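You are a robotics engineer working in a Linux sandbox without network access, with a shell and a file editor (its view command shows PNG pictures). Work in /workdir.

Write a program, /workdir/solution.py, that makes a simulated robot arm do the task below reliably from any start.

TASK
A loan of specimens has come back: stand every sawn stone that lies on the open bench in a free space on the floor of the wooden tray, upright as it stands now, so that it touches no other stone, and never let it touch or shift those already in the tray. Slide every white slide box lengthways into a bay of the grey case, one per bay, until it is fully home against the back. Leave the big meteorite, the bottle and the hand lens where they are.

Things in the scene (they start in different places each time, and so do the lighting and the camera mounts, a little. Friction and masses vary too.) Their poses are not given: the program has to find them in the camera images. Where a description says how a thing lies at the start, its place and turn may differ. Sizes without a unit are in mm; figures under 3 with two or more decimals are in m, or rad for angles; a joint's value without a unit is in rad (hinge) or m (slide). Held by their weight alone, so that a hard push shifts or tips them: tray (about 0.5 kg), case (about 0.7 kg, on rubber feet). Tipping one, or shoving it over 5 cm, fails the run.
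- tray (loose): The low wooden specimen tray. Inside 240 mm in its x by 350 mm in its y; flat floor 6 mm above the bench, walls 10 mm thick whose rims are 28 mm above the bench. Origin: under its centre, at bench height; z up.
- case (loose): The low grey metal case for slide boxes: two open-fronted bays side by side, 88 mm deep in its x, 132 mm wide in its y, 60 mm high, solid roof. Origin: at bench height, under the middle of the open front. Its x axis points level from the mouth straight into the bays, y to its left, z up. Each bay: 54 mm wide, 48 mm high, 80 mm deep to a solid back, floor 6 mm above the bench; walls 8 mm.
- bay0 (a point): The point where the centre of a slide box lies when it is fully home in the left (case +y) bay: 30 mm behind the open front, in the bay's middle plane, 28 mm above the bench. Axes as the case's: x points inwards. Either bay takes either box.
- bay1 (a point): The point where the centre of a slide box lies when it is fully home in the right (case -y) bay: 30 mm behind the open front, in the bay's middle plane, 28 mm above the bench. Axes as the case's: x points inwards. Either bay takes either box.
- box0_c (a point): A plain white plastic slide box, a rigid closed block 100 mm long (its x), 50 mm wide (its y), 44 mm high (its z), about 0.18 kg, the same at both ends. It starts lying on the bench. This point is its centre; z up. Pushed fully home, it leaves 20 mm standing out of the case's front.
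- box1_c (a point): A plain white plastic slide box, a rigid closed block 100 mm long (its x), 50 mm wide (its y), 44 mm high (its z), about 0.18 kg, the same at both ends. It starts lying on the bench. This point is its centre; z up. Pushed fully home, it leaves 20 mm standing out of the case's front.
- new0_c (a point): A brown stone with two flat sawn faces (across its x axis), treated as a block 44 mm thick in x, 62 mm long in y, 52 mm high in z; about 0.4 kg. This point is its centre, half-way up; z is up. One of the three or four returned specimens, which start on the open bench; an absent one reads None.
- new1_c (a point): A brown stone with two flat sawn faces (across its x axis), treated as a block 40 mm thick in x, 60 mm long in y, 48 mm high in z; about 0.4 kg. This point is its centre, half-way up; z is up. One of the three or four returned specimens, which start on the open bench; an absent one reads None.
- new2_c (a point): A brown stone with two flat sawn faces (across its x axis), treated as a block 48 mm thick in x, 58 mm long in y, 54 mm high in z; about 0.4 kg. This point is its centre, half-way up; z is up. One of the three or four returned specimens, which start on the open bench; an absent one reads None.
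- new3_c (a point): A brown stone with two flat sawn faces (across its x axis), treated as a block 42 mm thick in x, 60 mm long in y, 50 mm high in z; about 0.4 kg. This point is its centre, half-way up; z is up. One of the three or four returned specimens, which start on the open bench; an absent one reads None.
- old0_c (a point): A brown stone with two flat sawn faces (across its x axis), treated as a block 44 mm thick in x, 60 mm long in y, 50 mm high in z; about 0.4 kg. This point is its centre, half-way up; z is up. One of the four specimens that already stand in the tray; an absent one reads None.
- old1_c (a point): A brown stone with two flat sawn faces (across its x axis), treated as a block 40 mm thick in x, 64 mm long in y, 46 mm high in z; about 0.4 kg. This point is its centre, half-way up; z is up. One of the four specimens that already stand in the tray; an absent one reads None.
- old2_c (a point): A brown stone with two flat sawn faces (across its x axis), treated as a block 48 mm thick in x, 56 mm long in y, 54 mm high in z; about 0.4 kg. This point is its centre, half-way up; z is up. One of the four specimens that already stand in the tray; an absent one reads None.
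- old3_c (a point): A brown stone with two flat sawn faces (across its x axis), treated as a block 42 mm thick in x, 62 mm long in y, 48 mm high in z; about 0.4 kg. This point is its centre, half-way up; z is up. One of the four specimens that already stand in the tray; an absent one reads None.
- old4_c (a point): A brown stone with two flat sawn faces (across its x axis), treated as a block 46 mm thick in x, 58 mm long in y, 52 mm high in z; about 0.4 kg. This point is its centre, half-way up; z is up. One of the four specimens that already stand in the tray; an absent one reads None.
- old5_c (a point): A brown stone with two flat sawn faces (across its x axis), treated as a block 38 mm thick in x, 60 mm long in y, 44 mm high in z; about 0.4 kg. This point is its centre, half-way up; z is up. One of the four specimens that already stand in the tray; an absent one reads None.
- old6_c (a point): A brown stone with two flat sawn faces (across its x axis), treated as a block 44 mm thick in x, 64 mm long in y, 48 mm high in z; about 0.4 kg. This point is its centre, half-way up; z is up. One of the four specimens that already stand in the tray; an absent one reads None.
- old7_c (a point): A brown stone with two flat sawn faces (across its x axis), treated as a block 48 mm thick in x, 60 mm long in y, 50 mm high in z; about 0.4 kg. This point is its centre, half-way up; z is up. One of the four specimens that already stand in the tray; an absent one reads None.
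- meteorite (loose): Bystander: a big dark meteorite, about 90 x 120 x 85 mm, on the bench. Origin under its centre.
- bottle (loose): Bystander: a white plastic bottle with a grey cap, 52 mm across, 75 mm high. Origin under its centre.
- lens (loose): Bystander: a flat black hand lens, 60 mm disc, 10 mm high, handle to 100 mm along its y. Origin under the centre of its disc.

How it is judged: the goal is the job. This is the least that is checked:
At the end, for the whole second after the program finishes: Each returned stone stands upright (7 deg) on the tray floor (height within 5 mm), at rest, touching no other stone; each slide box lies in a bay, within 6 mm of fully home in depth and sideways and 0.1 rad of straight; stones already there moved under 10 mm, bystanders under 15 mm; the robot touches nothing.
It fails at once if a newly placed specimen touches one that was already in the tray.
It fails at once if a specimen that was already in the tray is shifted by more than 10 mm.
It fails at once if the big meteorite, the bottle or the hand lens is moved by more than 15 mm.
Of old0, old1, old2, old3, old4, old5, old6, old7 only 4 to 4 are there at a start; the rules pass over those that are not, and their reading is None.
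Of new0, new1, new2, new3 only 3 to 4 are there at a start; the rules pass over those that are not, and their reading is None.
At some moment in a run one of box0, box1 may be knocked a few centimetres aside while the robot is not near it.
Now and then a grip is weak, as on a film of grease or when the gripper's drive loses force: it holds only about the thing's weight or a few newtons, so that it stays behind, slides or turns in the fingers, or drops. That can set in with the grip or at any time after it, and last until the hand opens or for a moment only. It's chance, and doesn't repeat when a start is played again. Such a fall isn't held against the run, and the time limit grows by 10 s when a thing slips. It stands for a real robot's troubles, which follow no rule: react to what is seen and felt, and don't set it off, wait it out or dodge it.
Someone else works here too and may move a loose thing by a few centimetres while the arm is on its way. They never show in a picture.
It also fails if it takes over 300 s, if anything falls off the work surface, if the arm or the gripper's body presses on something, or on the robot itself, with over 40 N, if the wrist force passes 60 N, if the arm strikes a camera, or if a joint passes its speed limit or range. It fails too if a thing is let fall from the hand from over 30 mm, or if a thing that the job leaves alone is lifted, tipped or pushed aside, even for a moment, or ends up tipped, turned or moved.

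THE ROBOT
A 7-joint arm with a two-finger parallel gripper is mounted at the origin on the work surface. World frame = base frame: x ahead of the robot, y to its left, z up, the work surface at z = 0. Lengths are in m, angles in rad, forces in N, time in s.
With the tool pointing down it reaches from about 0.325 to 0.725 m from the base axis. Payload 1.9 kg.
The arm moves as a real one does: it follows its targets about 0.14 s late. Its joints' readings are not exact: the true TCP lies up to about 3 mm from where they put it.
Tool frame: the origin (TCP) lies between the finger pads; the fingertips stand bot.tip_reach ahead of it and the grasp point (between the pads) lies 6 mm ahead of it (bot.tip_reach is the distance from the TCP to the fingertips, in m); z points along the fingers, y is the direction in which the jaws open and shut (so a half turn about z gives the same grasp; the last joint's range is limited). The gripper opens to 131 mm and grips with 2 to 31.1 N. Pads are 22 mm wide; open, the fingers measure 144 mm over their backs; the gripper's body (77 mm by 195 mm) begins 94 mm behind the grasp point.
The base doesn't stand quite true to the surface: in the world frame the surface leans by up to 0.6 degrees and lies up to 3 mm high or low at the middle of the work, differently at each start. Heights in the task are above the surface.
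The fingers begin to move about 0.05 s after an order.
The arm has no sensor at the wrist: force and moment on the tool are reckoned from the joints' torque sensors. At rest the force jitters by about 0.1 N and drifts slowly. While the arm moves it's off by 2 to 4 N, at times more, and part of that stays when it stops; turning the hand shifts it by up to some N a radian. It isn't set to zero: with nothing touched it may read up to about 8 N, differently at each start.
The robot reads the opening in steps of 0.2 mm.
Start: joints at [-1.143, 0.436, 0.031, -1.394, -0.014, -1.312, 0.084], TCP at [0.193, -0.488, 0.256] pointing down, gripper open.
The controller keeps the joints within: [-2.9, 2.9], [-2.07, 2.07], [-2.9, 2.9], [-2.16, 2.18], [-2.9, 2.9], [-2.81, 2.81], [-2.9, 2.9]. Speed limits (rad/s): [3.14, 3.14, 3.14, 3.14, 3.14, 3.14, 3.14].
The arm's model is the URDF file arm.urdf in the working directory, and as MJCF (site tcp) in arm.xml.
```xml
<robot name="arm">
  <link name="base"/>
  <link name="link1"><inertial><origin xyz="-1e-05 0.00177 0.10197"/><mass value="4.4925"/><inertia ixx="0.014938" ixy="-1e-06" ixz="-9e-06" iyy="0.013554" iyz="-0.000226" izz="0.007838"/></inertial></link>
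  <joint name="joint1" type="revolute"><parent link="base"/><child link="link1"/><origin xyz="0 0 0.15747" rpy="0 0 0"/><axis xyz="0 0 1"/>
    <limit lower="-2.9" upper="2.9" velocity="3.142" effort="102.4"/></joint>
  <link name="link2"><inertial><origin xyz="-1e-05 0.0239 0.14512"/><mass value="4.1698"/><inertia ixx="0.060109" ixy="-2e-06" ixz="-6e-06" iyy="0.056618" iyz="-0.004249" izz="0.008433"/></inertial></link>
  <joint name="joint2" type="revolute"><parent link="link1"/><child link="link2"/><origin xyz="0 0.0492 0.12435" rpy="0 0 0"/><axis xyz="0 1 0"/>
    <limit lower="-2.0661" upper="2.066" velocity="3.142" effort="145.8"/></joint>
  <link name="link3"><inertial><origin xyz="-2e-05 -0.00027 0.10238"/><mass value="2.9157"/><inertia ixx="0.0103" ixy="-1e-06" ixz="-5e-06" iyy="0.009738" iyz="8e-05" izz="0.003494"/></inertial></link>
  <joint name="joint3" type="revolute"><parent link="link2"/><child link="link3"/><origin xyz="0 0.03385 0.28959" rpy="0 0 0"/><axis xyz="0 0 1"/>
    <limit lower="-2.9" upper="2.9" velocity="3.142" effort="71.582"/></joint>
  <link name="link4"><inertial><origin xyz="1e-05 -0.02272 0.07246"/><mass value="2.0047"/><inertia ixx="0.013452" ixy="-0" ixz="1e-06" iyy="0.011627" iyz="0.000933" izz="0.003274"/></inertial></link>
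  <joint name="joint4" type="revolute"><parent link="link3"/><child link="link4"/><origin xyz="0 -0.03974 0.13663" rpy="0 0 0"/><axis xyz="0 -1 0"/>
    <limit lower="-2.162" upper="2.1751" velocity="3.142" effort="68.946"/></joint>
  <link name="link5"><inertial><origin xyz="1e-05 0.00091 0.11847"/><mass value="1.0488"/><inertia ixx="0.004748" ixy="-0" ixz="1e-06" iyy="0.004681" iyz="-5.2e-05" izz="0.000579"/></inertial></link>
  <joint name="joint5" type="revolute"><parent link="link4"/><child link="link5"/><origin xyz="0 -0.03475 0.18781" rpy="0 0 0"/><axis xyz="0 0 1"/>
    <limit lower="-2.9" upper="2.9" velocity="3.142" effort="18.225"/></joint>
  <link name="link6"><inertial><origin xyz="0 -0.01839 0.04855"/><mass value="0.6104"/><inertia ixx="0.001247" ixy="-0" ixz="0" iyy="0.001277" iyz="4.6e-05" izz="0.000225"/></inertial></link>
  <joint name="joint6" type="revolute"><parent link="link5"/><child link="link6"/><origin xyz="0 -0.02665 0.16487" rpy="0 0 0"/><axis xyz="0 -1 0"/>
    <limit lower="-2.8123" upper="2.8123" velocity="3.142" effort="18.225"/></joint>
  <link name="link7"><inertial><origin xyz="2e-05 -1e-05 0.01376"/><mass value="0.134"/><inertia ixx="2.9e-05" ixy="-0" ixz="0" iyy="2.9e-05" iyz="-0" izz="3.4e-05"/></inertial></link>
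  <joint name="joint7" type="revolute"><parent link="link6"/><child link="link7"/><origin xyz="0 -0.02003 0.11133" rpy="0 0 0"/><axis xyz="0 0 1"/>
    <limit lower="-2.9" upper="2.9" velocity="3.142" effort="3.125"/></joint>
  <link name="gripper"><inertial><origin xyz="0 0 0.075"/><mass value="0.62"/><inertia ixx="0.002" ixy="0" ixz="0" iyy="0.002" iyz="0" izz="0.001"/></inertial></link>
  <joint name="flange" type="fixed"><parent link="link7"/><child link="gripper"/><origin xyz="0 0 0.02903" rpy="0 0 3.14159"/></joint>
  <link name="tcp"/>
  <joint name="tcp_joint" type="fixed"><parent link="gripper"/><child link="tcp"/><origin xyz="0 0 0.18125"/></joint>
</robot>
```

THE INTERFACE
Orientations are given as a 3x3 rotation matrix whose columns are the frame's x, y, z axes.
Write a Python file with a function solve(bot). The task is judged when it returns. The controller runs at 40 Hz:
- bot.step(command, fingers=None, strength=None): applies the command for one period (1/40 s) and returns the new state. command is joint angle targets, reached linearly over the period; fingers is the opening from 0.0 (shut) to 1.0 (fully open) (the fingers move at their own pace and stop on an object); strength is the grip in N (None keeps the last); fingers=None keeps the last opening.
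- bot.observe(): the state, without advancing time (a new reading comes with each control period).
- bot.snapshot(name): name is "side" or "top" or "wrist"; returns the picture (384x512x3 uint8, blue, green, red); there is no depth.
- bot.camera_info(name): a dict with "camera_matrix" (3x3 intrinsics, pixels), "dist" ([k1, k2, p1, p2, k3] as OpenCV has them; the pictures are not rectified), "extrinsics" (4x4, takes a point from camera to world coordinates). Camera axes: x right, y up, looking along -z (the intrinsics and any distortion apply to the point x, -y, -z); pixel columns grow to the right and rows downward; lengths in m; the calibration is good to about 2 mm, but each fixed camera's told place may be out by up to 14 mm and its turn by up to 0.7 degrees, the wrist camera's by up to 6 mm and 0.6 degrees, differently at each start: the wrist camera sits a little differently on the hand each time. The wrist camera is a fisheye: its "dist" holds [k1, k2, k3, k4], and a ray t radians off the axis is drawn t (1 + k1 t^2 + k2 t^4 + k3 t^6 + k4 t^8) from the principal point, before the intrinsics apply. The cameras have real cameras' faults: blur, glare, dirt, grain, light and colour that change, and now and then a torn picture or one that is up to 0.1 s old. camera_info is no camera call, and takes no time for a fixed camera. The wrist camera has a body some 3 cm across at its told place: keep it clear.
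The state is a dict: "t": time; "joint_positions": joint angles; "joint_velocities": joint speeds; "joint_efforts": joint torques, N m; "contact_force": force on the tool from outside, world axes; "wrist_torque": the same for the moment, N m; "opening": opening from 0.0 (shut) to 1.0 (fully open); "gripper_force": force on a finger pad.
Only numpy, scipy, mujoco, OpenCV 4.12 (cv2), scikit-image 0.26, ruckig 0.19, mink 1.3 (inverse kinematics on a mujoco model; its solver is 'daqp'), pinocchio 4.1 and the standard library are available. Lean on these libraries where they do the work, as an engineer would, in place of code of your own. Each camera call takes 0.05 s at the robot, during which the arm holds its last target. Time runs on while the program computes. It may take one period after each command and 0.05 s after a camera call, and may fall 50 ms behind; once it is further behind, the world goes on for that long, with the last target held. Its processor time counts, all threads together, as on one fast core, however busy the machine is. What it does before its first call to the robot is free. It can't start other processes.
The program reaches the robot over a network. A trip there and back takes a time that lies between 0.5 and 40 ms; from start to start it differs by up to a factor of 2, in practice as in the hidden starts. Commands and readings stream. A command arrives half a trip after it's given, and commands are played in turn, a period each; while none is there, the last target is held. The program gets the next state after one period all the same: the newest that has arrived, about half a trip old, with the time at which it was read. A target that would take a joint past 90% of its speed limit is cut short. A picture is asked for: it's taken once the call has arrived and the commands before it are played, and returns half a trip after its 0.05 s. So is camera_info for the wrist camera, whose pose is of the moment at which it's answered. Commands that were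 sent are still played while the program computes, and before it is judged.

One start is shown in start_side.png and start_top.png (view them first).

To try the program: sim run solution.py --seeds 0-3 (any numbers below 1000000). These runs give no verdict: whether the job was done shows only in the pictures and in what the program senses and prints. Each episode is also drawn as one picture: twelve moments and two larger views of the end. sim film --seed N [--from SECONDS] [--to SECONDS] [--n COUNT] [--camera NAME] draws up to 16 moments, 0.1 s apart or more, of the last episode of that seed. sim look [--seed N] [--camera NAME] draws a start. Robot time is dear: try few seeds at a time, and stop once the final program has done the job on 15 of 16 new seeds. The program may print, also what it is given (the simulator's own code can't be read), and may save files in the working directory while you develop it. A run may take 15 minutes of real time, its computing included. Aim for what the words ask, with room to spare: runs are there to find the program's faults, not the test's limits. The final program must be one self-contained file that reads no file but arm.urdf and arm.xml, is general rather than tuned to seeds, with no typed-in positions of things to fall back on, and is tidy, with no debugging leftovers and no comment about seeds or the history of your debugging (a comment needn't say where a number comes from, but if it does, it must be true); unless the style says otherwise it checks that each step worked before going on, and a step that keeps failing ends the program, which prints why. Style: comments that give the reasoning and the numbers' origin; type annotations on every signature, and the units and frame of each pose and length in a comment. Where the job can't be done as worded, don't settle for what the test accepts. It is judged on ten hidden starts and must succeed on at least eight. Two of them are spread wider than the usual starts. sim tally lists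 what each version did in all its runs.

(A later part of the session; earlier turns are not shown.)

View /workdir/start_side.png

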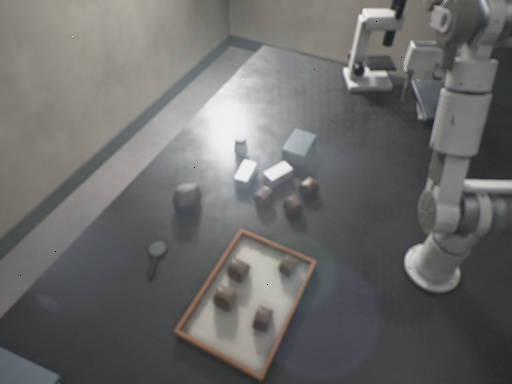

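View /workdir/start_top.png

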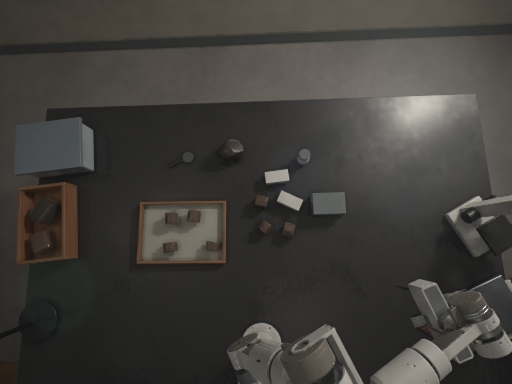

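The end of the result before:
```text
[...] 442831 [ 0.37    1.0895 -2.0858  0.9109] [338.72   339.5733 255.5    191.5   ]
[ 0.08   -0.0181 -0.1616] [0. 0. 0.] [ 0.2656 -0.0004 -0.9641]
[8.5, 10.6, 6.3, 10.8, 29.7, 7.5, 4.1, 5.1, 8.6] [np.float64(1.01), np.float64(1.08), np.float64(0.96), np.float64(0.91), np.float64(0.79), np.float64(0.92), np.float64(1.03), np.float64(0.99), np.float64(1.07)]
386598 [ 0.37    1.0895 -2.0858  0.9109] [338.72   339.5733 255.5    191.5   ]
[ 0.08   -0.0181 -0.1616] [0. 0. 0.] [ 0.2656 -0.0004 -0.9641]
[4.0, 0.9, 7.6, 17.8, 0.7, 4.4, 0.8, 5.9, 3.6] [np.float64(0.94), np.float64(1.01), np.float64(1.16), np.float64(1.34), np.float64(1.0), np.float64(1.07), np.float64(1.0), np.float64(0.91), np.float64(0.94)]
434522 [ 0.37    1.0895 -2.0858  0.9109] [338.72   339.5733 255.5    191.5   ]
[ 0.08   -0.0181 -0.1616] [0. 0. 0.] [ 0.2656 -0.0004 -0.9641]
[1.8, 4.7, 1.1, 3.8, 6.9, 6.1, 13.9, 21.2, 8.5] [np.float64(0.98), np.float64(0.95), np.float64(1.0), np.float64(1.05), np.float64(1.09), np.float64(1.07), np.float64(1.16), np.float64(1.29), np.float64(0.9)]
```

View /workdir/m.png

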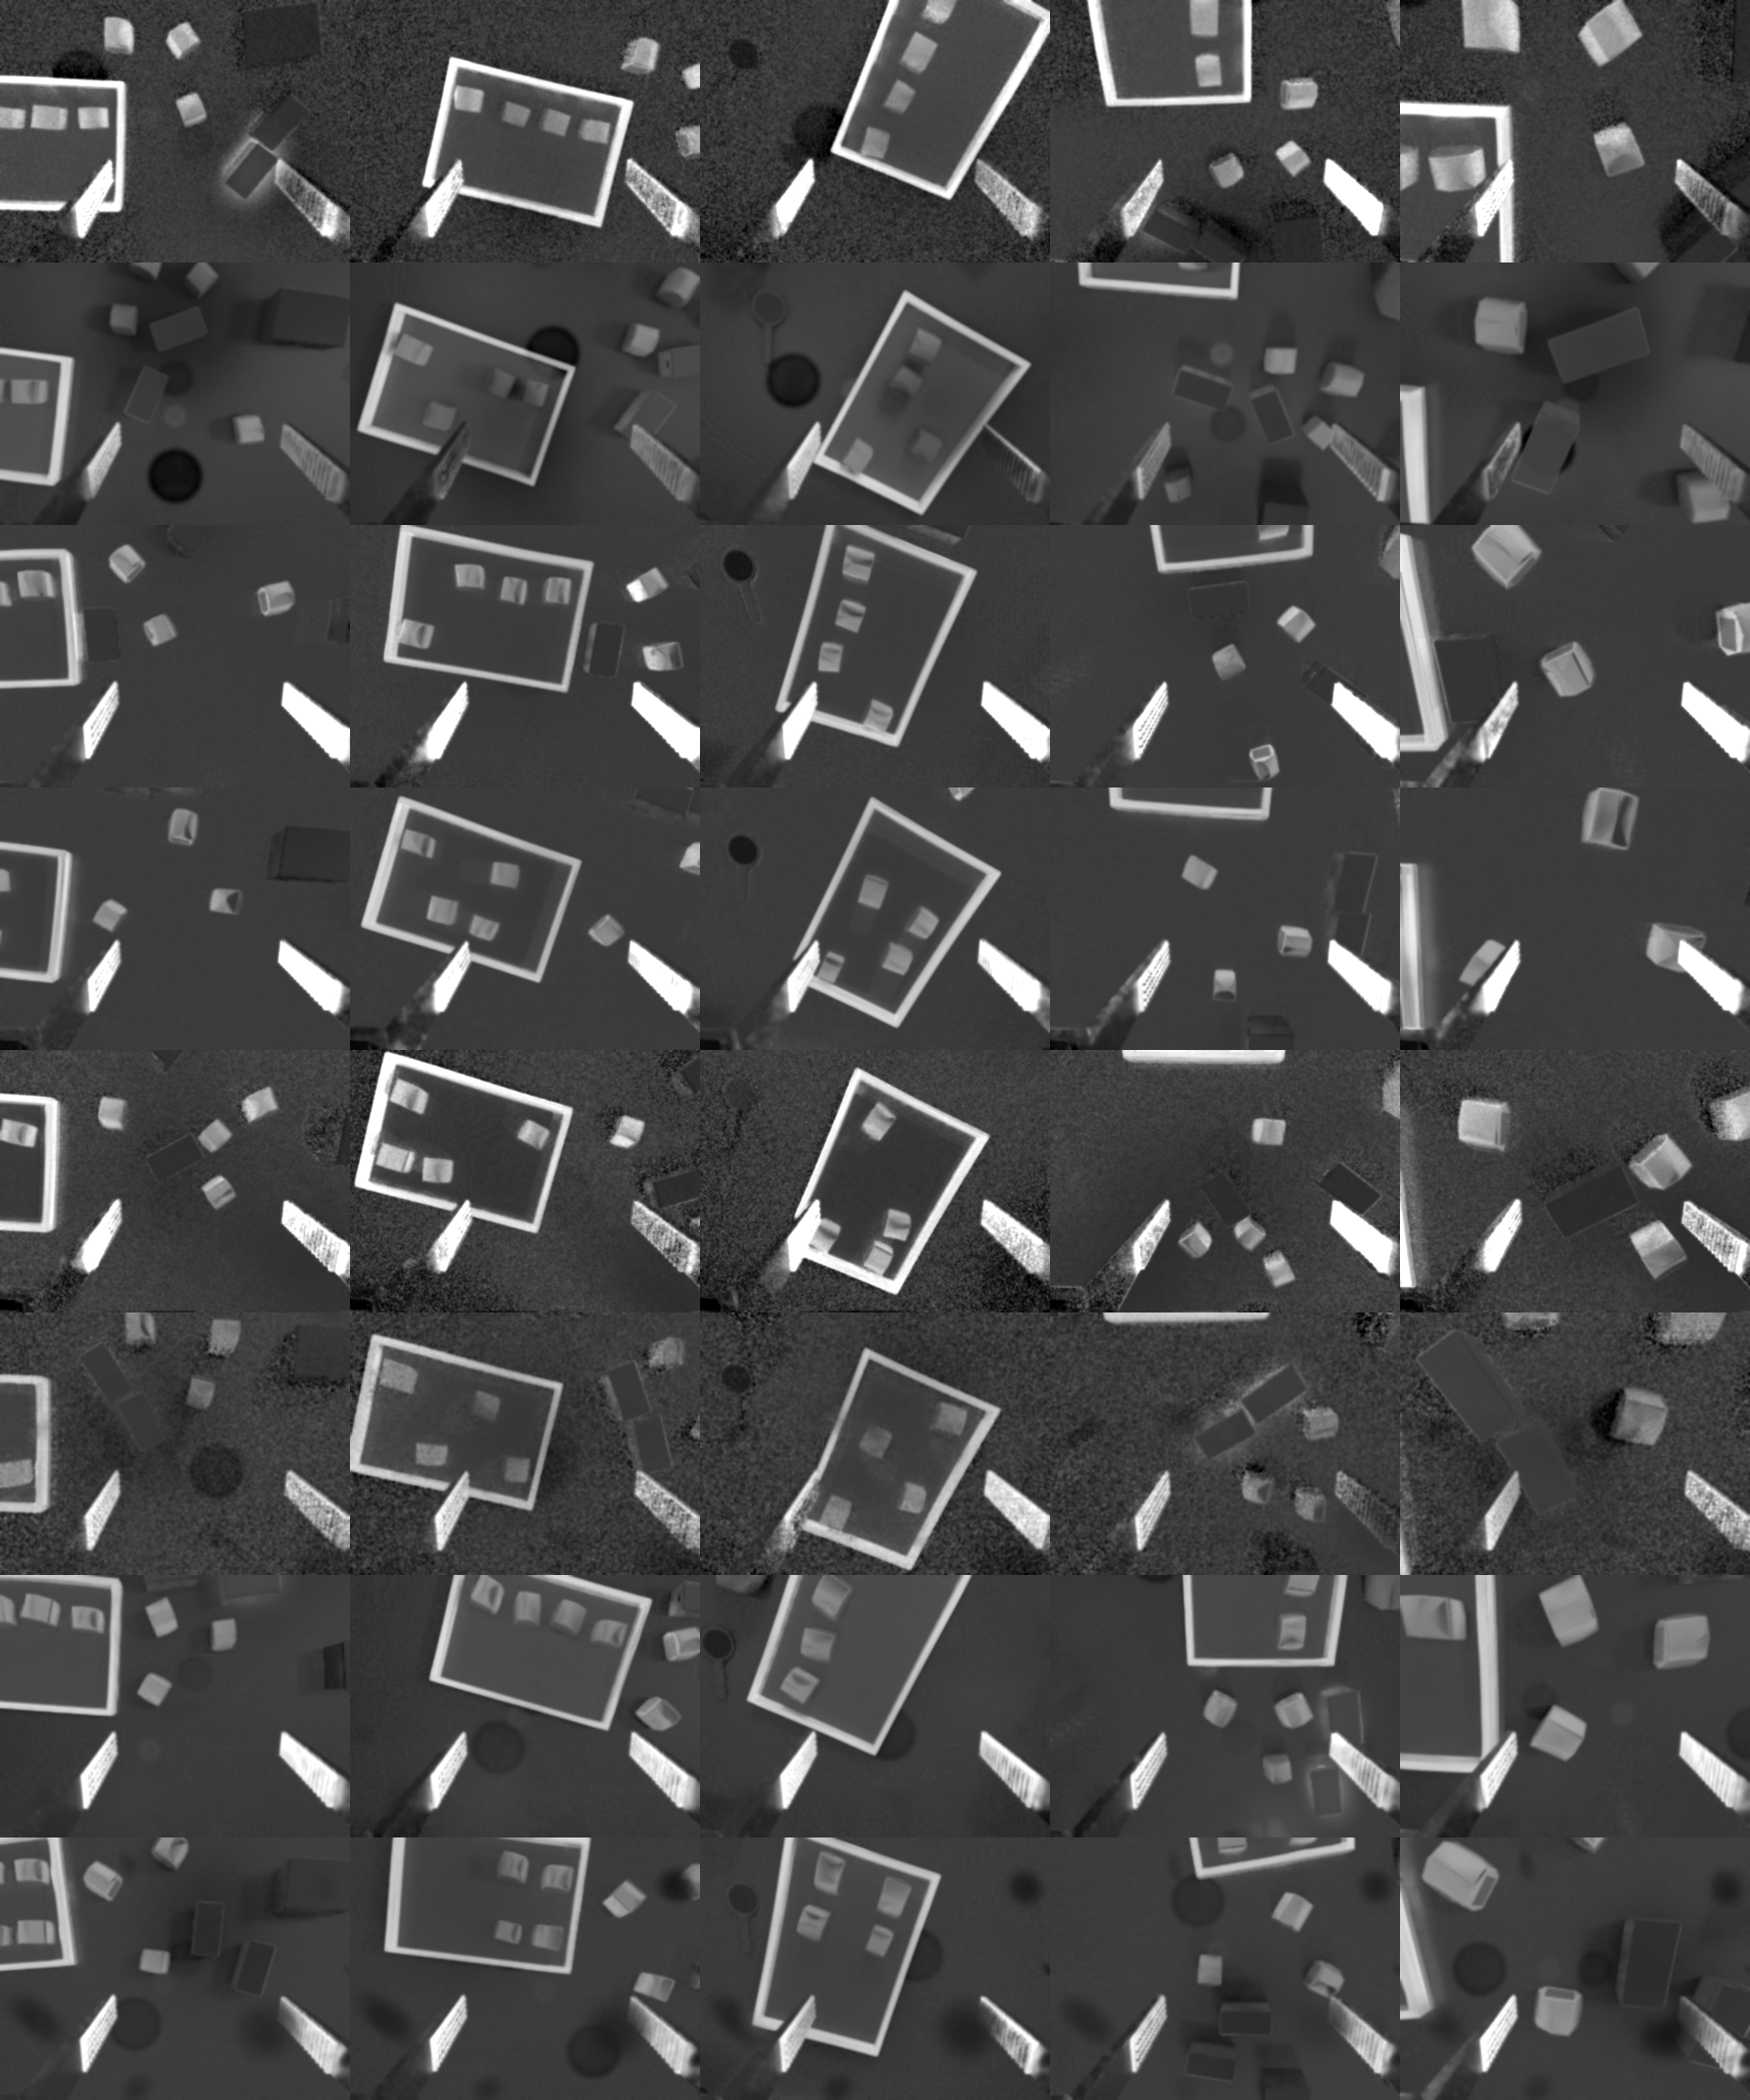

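```bash
cd /workdir; cat > dev/per.py <<'E'
from __future__ import annotations

from dataclasses import dataclass, field, replace
from typing import Any, Callable, Iterable, Sequence

import cv2
import mink
import mujoco
import numpy as np
import ruckig
from scipy import ndimage, optimize
from scipy.spatial.transform import Rotation

cv2.setNumThreads(1)
Array = np.ndarray

# ---------------------------------------------------------------- sizes (m), from the task

MAX_OPENING = 0.131
FINGER_THICK = 0.0065  # (144 mm over the backs - 131 mm opening) / 2
PAD_WIDTH = 0.022
TRAY_WALL = 0.010
TRAY_FLOOR = 0.006
BAY_OFFSET = 0.031  # bay middle from the case's middle plane: (54 + 8) / 2
BAY_FLOOR = 0.006
BAY_DEPTH = 0.080

# Outer size along each thing's own x, y, z. The stone is the mean of the listed ones.
SIZES = {
    "tray": (0.260, 0.370, 0.028),
    "case": (0.088, 0.132, 0.060),
    "box": (0.100, 0.050, 0.044),
    "stone": (0.044, 0.060, 0.051),
}


# ---------------------------------------------------------------- geometry


def transform(rotvec: Sequence[float], shift: Sequence[float]) -> Array:
    """4x4 transform from a rotation vector (rad) and a shift (m)."""
    out = np.eye(4)
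    out[:3, :3] = cv2.Rodrigues(np.array(rotvec, float))[0]
    out[:3, 3] = shift
    return out


def rot2(angle: float) -> Array:
    """2x2 rotation by an angle (rad)."""
    c, s = np.cos(angle), np.sin(angle)
    return np.array([[c, -s], [s, c]])


def wrap(angle: Any, period: float = 2 * np.pi) -> Any:
    """The equivalent angle (rad) nearest to zero."""
    return (angle + period / 2) % period - period / 2


def prism(outline: Array, low: float, high: float) -> Array:
    """Corners (2N x 3, m) of an outline (N x 2, m) extruded between two heights (m)."""
    return np.array([(x, y, z) for z in (low, high) for x, y in outline])


CORNERS = np.array([[1, 1], [-1, 1], [-1, -1], [1, -1]]) / 2


@dataclass(eq=False)
class Thing:
    """An upright block on the bench."""

    kind: str
    pose: Array  # x, y of its centre (m) and yaw of its x axis (rad), bench frame
    size: Array  # along its own x, y, z (m)
    base: float = 0.0  # height of its underside above the bench (m)

    @property
    def xy(self) -> Array:
        return self.pose[:2]

    @property
    def top(self) -> float:
        return self.base + self.size[2]

    def to_bench(self, points: Any) -> Array:
        """Points (... x 2, m) from its own frame to the bench frame."""
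        return np.asarray(points) @ rot2(self.pose[2]).T + self.xy

    def to_local(self, points: Any) -> Array:
        """Points (... x 2, m) from the bench frame to its own frame."""
        return (np.asarray(points) - self.xy) @ rot2(self.pose[2])

    def distance(self, points: Any) -> Array:
        """Distance (m) of bench points from its footprint, negative inside."""
        over = np.abs(self.to_local(points)) - self.size[:2] / 2
        return np.linalg.norm(np.maximum(over, 0), axis=-1) + np.minimum(over.max(axis=-1), 0)

    def corners(self, grow: float = 0.0) -> Array:
        """Its eight corners (m, bench frame), with the footprint grown by a margin (m)."""
        return prism(self.to_bench(CORNERS * (self.size[:2] + 2 * grow)), self.base, self.top)


def make(kind: str, pose: Sequence[float], base: float = 0.0) -> Thing:
    """A thing of its listed size at a pose (x, y in m, yaw in rad, bench frame)."""
    return Thing(kind, np.array(pose, float), np.array(SIZES[kind]), base)


def tray_walls(tray: Thing) -> list[Thing]:
    """The tray's four walls as blocks."""
    walls = []
    for axis in (0, 1):
        for sign in (-1, 1):
            centre, size = np.zeros(2), tray.size.copy()
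            centre[axis], size[axis] = sign * (tray.size[axis] - TRAY_WALL) / 2, TRAY_WALL
            walls.append(Thing("wall", np.append(tray.to_bench(centre), tray.pose[2]), size))
    return walls


# ---------------------------------------------------------------- robot model and camera


class Rig:
    """Kinematics and wrist camera, with the corrections that calibration finds."""

    # Prior spread of each correction, about half the bounds that the task states: camera turn
    # (3, rad) and shift (3, m), bench lean (2, rad) and height (m), zeros of joints 2-6 (rad),
    # relative focal length.
    SPREAD = np.array([0.006] * 3 + [0.004] * 3 + [0.006] * 2 + [0.002] + [0.002] * 5 + [0.003])

    def __init__(self, info: dict[str, Any], joints: Array, tip_reach: float) -> None:
        self.model = mujoco.MjModel.from_xml_path("arm.xml")
        self.data = mujoco.MjData(self.model)
        self.tip_reach = tip_reach  # TCP to fingertips (m)
        # Camera to tool frame, with the camera's axes turned to OpenCV's convention.
        self.told_mount = (np.linalg.inv(self.forward(joints)) @ np.array(info["extrinsics"])
                           @ np.diag([1.0, -1, -1, 1]))
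        self.told_matrix = np.array(info["camera_matrix"], float)
        self.maps = cv2.fisheye.initUndistortRectifyMap(
            self.told_matrix, np.array(info["dist"], float), np.eye(3), self.told_matrix,
            (512, 384), cv2.CV_32FC1)
        self.covered = cv2.remap(np.ones((384, 512), np.float32), *self.maps, cv2.INTER_LINEAR) > 0.99
        self.correct(np.zeros(len(self.SPREAD)))

    def correct(self, values: Array) -> None:
        """Adopt a set of corrections, ordered as SPREAD."""
        self.corrections = values.copy()
        self.mount = self.told_mount @ transform(values[:3], values[3:6])
        middle = (0.5, 0.0, 0.0)  # the bench's height is stated at the middle of the work
        self.bench = (transform((0, 0, 0), middle) @ transform((*values[6:8], 0), (0, 0, values[8]))
                      @ transform((0, 0, 0), np.negative(middle)))  # bench to base frame
        self.zeros = np.r_[0, values[9:14], 0]
        self.matrix = self.told_matrix @ np.diag([1 + values[14], 1 + values[14], 1])

    def forward(self, joints: Array) -> Array:
        """Tool to base frame (4x4, m) for joint angles (rad)."""
        self.data.qpos[:] = joints
        mujoco.mj_kinematics(self.model, self.data)
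        out = np.eye(4)
        out[:3, :3] = self.data.site_xmat[0].reshape(3, 3)
        out[:3, 3] = self.data.site_xpos[0]
        return out

    def tool(self, readings: Array) -> Array:
        """Tool to bench frame (4x4, m) for joint readings (rad)."""
        return np.linalg.solve(self.bench, self.forward(readings + self.zeros))


class View:
    """One undistorted wrist picture, taken at rest, and where it was taken from."""

    def __init__(self, rig: Rig, picture: Array, readings: Array, opening: float) -> None:
        self.rig, self.readings = rig, readings
        self.locate()
        colour = cv2.remap(picture.astype(np.float32), *rig.maps, cv2.INTER_LINEAR,
                           borderMode=cv2.BORDER_REPLICATE)
        # Logarithms make contrast independent of exposure; the 2 grey levels tame the grain.
        self.light = np.log(cv2.GaussianBlur(colour.mean(axis=2), (0, 0), 0.7) + 2)
        logs = np.log(cv2.GaussianBlur(colour, (0, 0), 1.1) + 2)
        self.red = logs[..., 2] - logs[..., 1]
        self.red -= np.median(self.red[::4, ::4])  # most of any picture is colourless
        self.valid = rig.covered.astype(np.uint8)
        for side in (-1, 1):
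            # A finger as a blade that widens towards the hand, with a margin for the mount.
            blade = [(x * half, side * (opening / 2 + y), z, 1)
                     for half, z in ((0.016, rig.tip_reach + 0.004), (0.028, -0.09))
                     for x in (-1, 1) for y in (-0.005, FINGER_THICK + 0.005)]
            self.paint(self.valid, (np.array(blade) @ self.tool.T)[:, :3])

    def locate(self) -> None:
        """Work out the camera's pose with the rig's present corrections."""
        self.tool = self.rig.tool(self.readings)
        camera = self.tool @ self.rig.mount
        self.eye = camera[:3, 3]  # m, bench frame
        self.projection = self.rig.matrix @ np.linalg.inv(camera)[:3]

    def project(self, points: Array) -> Array:
        """Pixels (... x 2) of points (... x 3, m, bench frame)."""
        rays = points @ self.projection[:, :3].T + self.projection[:, 3]
        return rays[..., :2] / np.maximum(rays[..., 2:], 0.01)

    def paint(self, mask: Array, points: Array) -> None:
        """Clear a mask where the convex hull of points (N x 3, m, bench frame) appears."""
        cv2.fillConvexPoly(mask, cv2.convexHull(np.round(self.project(points)).astype(np.int32)), 0)

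    def without(self, things: Iterable[Thing], grow: float = 0.002) -> Array:
        """The valid pixels, less those that these things (grown by a margin, m) cover."""
        mask = self.valid.copy()
        for thing in things:
            self.paint(mask, thing.corners(grow))
        return mask


def sample(image: Array, pixels: Array) -> Array:
    """Bilinear samples of an image at pixels (N x M x 2); zero outside it."""
    return ndimage.map_coordinates(image, [pixels[..., 1], pixels[..., 0]], np.float32, order=1)


def falling_edges(image: Array, mask: Array, starts: Array, ways: Array,
                  steps: Array, prefer: Array) -> tuple[Array, Array]:
    """Where an image falls most steeply along each ray start + step * way (pixels).

    Returns that step and the fall per unit step, which is zero where the ray shows no edge.
    """
    rays = starts[:, None] + steps[None, :, None] * ways[:, None]
    fall = -np.gradient(sample(image, rays), axis=1) / (steps[1] - steps[0])
    seen = ndimage.minimum_filter1d(sample(mask, rays), 5, axis=1) > 0.99
    rows = np.arange(len(starts))
    best = np.clip(np.argmax(fall * seen * prefer, axis=1), 1, len(steps) - 2)
    before, peak, after = (fall[rows, best + k] for k in (-1, 0, 1))
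    good = seen[rows, best] & (peak >= before) & (peak >= after) & (peak > 0)
    shift = np.clip(0.5 * (before - after) / np.minimum(before - 2 * peak + after, -1e-9), -1, 1)
    return steps[best] + shift * (steps[1] - steps[0]), peak * good


# ---------------------------------------------------------------- finding things coarsely


class Grid:
    """A square raster on the bench: columns run along x, rows along y."""

    CELL = 0.0025  # m

    def __init__(self, centre: Sequence[float], reach: float) -> None:
        self.count = 2 * int(reach / self.CELL) + 1
        self.origin = np.array(centre) - self.CELL * (self.count // 2)  # m, bench frame
        ticks = np.arange(self.count) * self.CELL
        self.points = np.stack(np.meshgrid(ticks, ticks), axis=-1) + self.origin

    def warp(self, view: View, image: Array, height: float) -> Array:
        """A view's image as it falls on the level plane at a height (m) above the bench."""
        plane = np.array([[self.CELL, 0, self.origin[0]], [0, self.CELL, self.origin[1]],
                          [0, 0, height], [0, 0, 1]])
        return cv2.warpPerspective(image, view.projection @ plane, (self.count, self.count),
                                   flags=cv2.INTER_LINEAR | cv2.WARP_INVERSE_MAP)


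def find_outlines(kind: str, views: Sequence[View], grid: Grid, count: int = 1,
                  apart_from: Sequence[Thing] = ()) -> list[tuple[Thing, float]]:
    """The best matches to a tray's, case's or box's top outline, each with a score up to 1."""
    size = np.array(SIZES[kind])
    slope = np.zeros((grid.count, grid.count, 2), np.float32)
    cover = np.zeros((grid.count, grid.count), np.float32)
    for view in views:
        flat = cv2.GaussianBlur(grid.warp(view, view.red if kind == "tray" else view.light, size[2]), (0, 0), 1)
        seen = cv2.erode(grid.warp(view, view.valid, size[2]), np.ones((7, 7))).astype(np.float32)
        gx, gy = (cv2.Sobel(flat, -1, *order, scale=1 / 8) for order in ((1, 0), (0, 1)))
        # Every clear edge counts alike, so that one very strong edge cannot win alone.
        weight = seen / np.maximum(cv2.magnitude(gx, gy), 0.03 if kind == "tray" else 0.06)
        slope += cv2.merge([gx * weight, gy * weight])
        cover += seen
    slope /= np.maximum(cover, 1)[..., None]

    half = np.round(size[:2] / 2 / grid.CELL).astype(int)
    middle = (grid.count // 2, grid.count // 2)
    best = np.full(cover.shape, -1, np.float32)
    best_yaw = np.zeros(cover.shape, np.float32)
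    for yaw in np.radians(np.arange(0, 180, 2 if kind == "tray" else 4)):
        turn = cv2.getRotationMatrix2D(middle, np.degrees(yaw), 1)
        along = cv2.split(cv2.transform(cv2.warpAffine(slope, turn, cover.shape), rot2(yaw).T))
        ends = cv2.blur(along[0], (1, 2 * half[1] - 1))
        flanks = cv2.blur(along[1], (2 * half[0] - 1, 1))
        sides = [np.roll(ends, half[0], 1), -np.roll(ends, -half[0], 1),
                 np.roll(flanks, half[1], 0), -np.roll(flanks, -half[1], 0)]
        score = cv2.warpAffine(sum(sides) / 4, turn, cover.shape, flags=cv2.INTER_LINEAR | cv2.WARP_INVERSE_MAP)
        best_yaw[score > best] = yaw
        best = np.maximum(best, score)

    found: list[tuple[Thing, float]] = []
    others = list(apart_from)
    for _ in range(count):
        for other in others:  # its centre lies at least most of a half-width from any other
            best[other.distance(grid.points) < 0.35 * size[:2].min()] = -1
        cell = np.unravel_index(np.argmax(best), best.shape)
        others = [make(kind, (*grid.points[cell], best_yaw[cell]))]
        found.append((others[0], float(best[cell])))
    return found


# ---------------------------------------------------------------- measuring straight edges


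@dataclass
class Edges:
    """Points of a thing's top outline, and where one view shows them."""

    view: View
    thing: Thing
    local: Array  # N x 2, m, in the thing's frame
    pixels: Array  # N x 2
    normals: Array  # N x 2, unit, pointing off the thing in the picture
    sides: Array  # N, which side of the outline each is on
    sought: int

    def errors(self, pose: Array, bloom: float) -> Array:
        """Misfit (pixels) for a pose; blur makes a bright thing look larger by the bloom."""
        flat = self.local @ rot2(pose[2]).T + pose[:2]
        points = np.column_stack([flat, np.full(len(flat), self.thing.top)])
        return np.sum((self.pixels - self.view.project(points)) * self.normals, axis=1) - bloom


def measure_edges(view: View, thing: Thing, reach: float, mask: Array | None = None) -> Edges:
    """Search a view within a reach (m) of where a tray's, case's or box's top edges should be.

    Only edges whose side face is turned away from the camera are used: they border on the
    background, whereas the others border on a face that may be just as bright as the top.
    """
    mask = view.valid if mask is None else mask
    outlines = [(thing.size[:2] / 2, 1)]
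    if thing.kind == "tray":
        outlines.append((thing.size[:2] / 2 - TRAY_WALL, -1))
    local, outward, sides = [], [], []
    for half, facing in outlines:
        for side, normal in enumerate(np.array([(1, 0), (0, 1), (-1, 0), (0, -1)])):
            tangent = np.array([-normal[1], normal[0]])
            span = abs(tangent @ half) - 0.005  # corners are rounded off by blur
            for place in np.linspace(-span, span, int(np.clip(span / 0.003, 8, 20))):
                local.append(normal * half + place * tangent)
                outward.append(normal * facing)
                sides.append(side)
    local, outward, sides = np.array(local), np.array(outward, float), np.array(sides)

    def pixels_of(flat: Array) -> Array:
        return view.project(np.column_stack([thing.to_bench(flat), np.full(len(flat), thing.top)]))

    starts = pixels_of(local)
    along = pixels_of(local + 0.001 * outward @ rot2(np.pi / 2)) - starts
    across = pixels_of(local + 0.001 * outward) - starts
    normals = along @ rot2(np.pi / 2) / np.linalg.norm(along, axis=1, keepdims=True)
    normals *= np.sign(np.sum(normals * across, axis=1, keepdims=True))
    sought = np.sum((thing.to_local(view.eye[:2]) - local) * outward, axis=1) < 0
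    sought &= sample(mask, starts[None])[0] > 0.99
    span = max(3.0, reach * view.rig.matrix[0, 0] / (view.eye[2] - thing.top))
    steps = np.arange(-span - 1, span + 1.1, 0.5)
    image, faintest = (view.red, 0.012) if thing.kind == "tray" else (view.light, 0.015)
    where, fall = falling_edges(image, mask, starts, normals, steps, np.exp(-0.5 * (steps / span) ** 2))
    keep = sought & (fall > faintest)
    pixels = starts + where[:, None] * normals
    return Edges(view, thing, local[keep], pixels[keep], normals[keep], sides[keep], int(sought.sum()))


BLOOM = {"tray": 0.5, "case": 0.5, "box": 0.5}
EDGE_NOISE = 0.4  # pixels


def softened(errors: Array) -> Array:
    """Residuals whose squares make a Cauchy loss, so that false edges have little pull."""
    return np.sign(errors) * np.sqrt(np.log1p(errors ** 2))


def calibrate(rig: Rig, views: Sequence[View], things: Sequence[Thing]) -> float:
    """Adjust the rig's corrections and the things' poses until all views agree.

    Returns the median misfit (pixels).
    """
    split = len(rig.SPREAD)
    blooms = np.array([BLOOM[thing.kind] for thing in things])

    def adopt(values: Array) -> Array:
        if not np.array_equal(values[:split], rig.corrections):
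            rig.correct(values[:split])
            for view in views:
                view.locate()
        return values[split:].reshape(-1, 4)

    def errors(values: Array) -> Array:
        rows = adopt(values)
        return np.concatenate([edges.errors(rows[k, :3], rows[k, 3]) for k, edges in found])

    for reach, noise in ((0.014, 3.0), (0.007, 1.0), (0.003, EDGE_NOISE)):
        found = [(k, measure_edges(view, thing, reach)) for k, thing in enumerate(things) for view in views]
        found = [(k, edges) for k, edges in found if len(edges.local) > 3]
        start = np.r_[rig.corrections, np.column_stack([[t.pose for t in things], blooms]).ravel()]
        # Neighbouring edge points share their errors, hence their weight of a third.
        result = optimize.least_squares(
            lambda v: np.r_[softened(errors(v) / noise) / 3, v[:split] / rig.SPREAD, v[split + 3::4] - 0.5],
            start, x_scale=np.r_[rig.SPREAD, [0.003, 0.003, 0.02, 1] * len(things)], max_nfev=8, ftol=1e-3)
        rows = adopt(result.x)
        blooms = rows[:, 3]
        for thing, row in zip(things, rows):
            thing.pose = row[:3].copy()
    print('blooms',blooms)
    return float(np.median(np.abs(errors(result.x))))
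E
cat > dev/t1.py <<'E'
import sys,time,pickle;sys.path.insert(0,'dev')
from per import *
np.set_printoptions(precision=3,suppress=True,linewidth=170)
def load(f):
    o=pickle.load(open(f'data/s_{f}.pkl','rb'))
    rig=Rig(o[4]['info'],o[4]['s']['joint_positions'],0.017)
    vs=[]
    for i in range(4,22,2):
        im=(o[i]['im'].astype(np.float32)+o[i+1]['im'])/2
        v=View(rig,im,o[i]['s']['joint_positions'],0.131);v.im=cv2.remap(im,*rig.maps,1);vs.append(v)
    return rig,vs
F=(404970,411200,414498,406271,411193,442831,386598,434522)
if __name__=='__main__':
  for f in F:
    rig,vs=load(f);hi=[vs[i] for i in (0,1,2,3,8)]
    t=time.time();g=Grid((0.5,0),0.65)
    tr=find_outlines('tray',hi,g);bx=find_outlines('box',hi,g,3,[tr[0][0]]);cs=find_outlines('case',hi,g,2,[tr[0][0]]+[b for b,_ in bx[:2]])
    print(f,time.time()-t,[(a.kind,a.pose,round(s,2)) for a,s in tr+bx+cs])
    th=[tr[0][0],cs[0][0],bx[0][0],bx[1][0]]
    t=time.time();e=calibrate(rig,vs,th);print('  ',e,time.time()-t,rig.corrections*1000)
    ims=[]
    for v in vs:
        im=np.clip(v.im*70/np.median(v.im),0,255).astype(np.uint8);im[v.valid==0,0]=160
        for a in th:
            E=measure_edges(v,a,0.003);er=E.errors(a.pose,0.5)
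            for p,x in zip(E.pixels,er):cv2.circle(im,tuple(np.round(p).astype(int)),1,(0,255,0) if abs(x)<.7 else (0,0,255),-1)
        ims.append(im)
    cv2.imwrite(f'pics/c{f}.png',np.vstack([np.hstack(ims[i:i+3]) for i in (0,3,6)]))
E
OMP_NUM_THREADS=1 python dev/t1.py
```

```text
404970 1.2058913707733154 [('tray', array([0.407, 0.21 , 3.107]), 0.66), ('box', array([ 0.358, -0.233,  2.513]), 0.96), ('box', array([ 0.455, -0.29 ,  2.443]), 0.95), ('box', array([ 0.627, -0.32 ,  0.07 ]), 0.7), ('case', array([ 0.615, -0.278,  0.14 ]), 0.96), ('case', array([0.6  , 0.145, 0.   ]), 0.4)]
blooms [1.356 0.554 0.428 0.47 ]
   0.14497230442468 0.3453397750854492 [ 2.875  3.663 -3.028  1.704 -1.41   1.558  2.33   0.887 -0.366  0.112  0.46  -0.278 -0.672 -0.232  1.544]
411200 1.1522605419158936 [('tray', array([0.397, 0.333, 3.002]), 0.74), ('box', array([ 0.432, -0.022,  2.723]), 0.82), ('box', array([ 0.56 , -0.088,  1.955]), 0.8), ('box', array([ 0.583, -0.295,  3.002]), 0.54), ('case', array([ 0.573, -0.328,  3.002]), 0.9), ('case', array([ 0.767, -0.19 ,  0.419]), 0.32)]
blooms [1.206 0.505 0.413 0.377]
   0.12932560394847623 0.30153679847717285 [ 1.506 -2.069 -9.31  -2.344 -2.506 -1.783  6.755  1.873 -1.15  -0.12   0.08  -0.163 -1.421 -0.284  0.451]
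414498 1.1375374794006348 [('tray', array([0.5  , 0.31 , 0.035]), 0.79), ('box', array([0.478, 0.062, 0.07 ]), 0.93), ('box', array([ 0.505, -0.432,  3.072]), 0.68), ('box', array([ 0.785, -0.235,  0.628]), 0.53), ('case', array([ 0.475, -0.488,  1.466]), 0.45), ('case', array([ 0.375, -0.448,  1.606]), 0.31)]
blooms [1.683 0.5   0.542 0.5  ]
   0.1345747984400255 0.2209300994873047 [ 1.737  5.308 -2.897 -2.648  0.726  0.506  3.482 -2.429 -1.745 -0.213  0.105 -0.142 -1.432 -0.382  1.066]
406271 1.1812264919281006 [('tray', array([0.458, 0.333, 3.037]), 0.83), ('box', array([ 0.56 , -0.307,  3.072]), 0.6), ('box', array([0.705, 0.015, 1.466]), 0.57), ('box', array([ 0.573, -0.367,  1.466]), 0.48), ('case', array([ 0.57 , -0.37 ,  1.466]), 0.43), ('case', array([ 0.738, -0.172,  0.768]), 0.31)]
blooms [ 1.455  0.523  0.113 -0.067]
   0.1323679488401952 0.27420520782470703 [ 2.543  1.645 -3.186 -1.423  2.592 -0.269  2.358  3.836  0.146  0.397 -0.243 -0.41  -0.43  -0.097 -0.382]
411193 1.1695995330810547 [('tray', array([0.473, 0.35 , 3.072]), 0.64), ('box', array([ 0.478, -0.085,  2.025]), 0.95), ('box', array([ 0.512, -0.417,  2.932]), 0.62), ('box', array([ 0.5, -0.5,  0. ]), 0.57), ('case', array([ 0.525, -0.478,  1.396]), 0.4), ('case', array([ 0.703, -0.068,  2.583]), 0.37)]
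blooms [ 2.075  0.5    0.764 -0.038]
   0.12781629038680553 0.27947449684143066 [-0.659  0.276 -9.789 -2.776  5.191 -0.979 10.107 -0.258 -1.289 -0.284 -0.196 -0.278 -1.271 -0.363  0.636]
442831 1.1924962997436523 [('tray', array([0.435, 0.358, 3.107]), 0.58), ('box', array([0.57 , 0.047, 0.559]), 0.84), ('box', array([ 0.478, -0.015,  0.419]), 0.73), ('box', array([ 0.6  , -0.335,  0.   ]), 0.51), ('case', array([ 0.6  , -0.362,  0.   ]), 0.9), ('case', array([0.618, 0.29 , 1.536]), 0.35)]
blooms [1.435 0.983 0.379 0.536]
   0.10763348096478542 0.28101372718811035 [ 3.767  3.274 -0.822 -3.789 -0.177  4.519  5.126  5.494  1.018  0.061  0.376 -0.053 -1.284  0.329  2.31 ]
386598 1.2478232383728027 [('tray', array([0.56 , 0.22 , 3.072]), 0.74), ('box', array([ 0.665, -0.225,  1.745]), 0.82), ('box', array([ 0.695, -0.073,  1.676]), 0.67), ('box', array([ 0.515, -0.42 ,  0.07 ]), 0.6), ('case', array([ 0.515, -0.455,  0.14 ]), 0.67), ('case', array([0.74 , 0.27 , 1.536]), 0.4)]
blooms [1.486 0.499 0.04  0.567]
   0.1372965137177471 0.22037506103515625 [ 4.872  0.187 -0.009 -0.628  0.628  2.499  5.391 -0.805 -0.083  0.524 -0.11  -0.758 -0.006 -0.158  0.678]
434522 1.1569337844848633 [('tray', array([0.552, 0.323, 0.07 ]), 0.8), ('box', array([ 0.438, -0.24 ,  2.862]), 0.97), ('box', array([ 0.515, -0.15 ,  3.072]), 0.65), ('box', array([ 0.59 , -0.393,  0.   ]), 0.58), ('case', array([ 0.588, -0.35 ,  0.   ]), 0.98), ('case', array([0.507, 0.062, 0.07 ]), 0.32)]
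blooms [1.565 0.798 0.611 0.373]
   0.13365333599543022 0.2962031364440918 [  1.988  -1.941 -11.071   0.286  -0.568   0.78    1.697   2.434  -0.371  -0.243  -0.157   0.301  -1.07    0.469   0.73 ]
```

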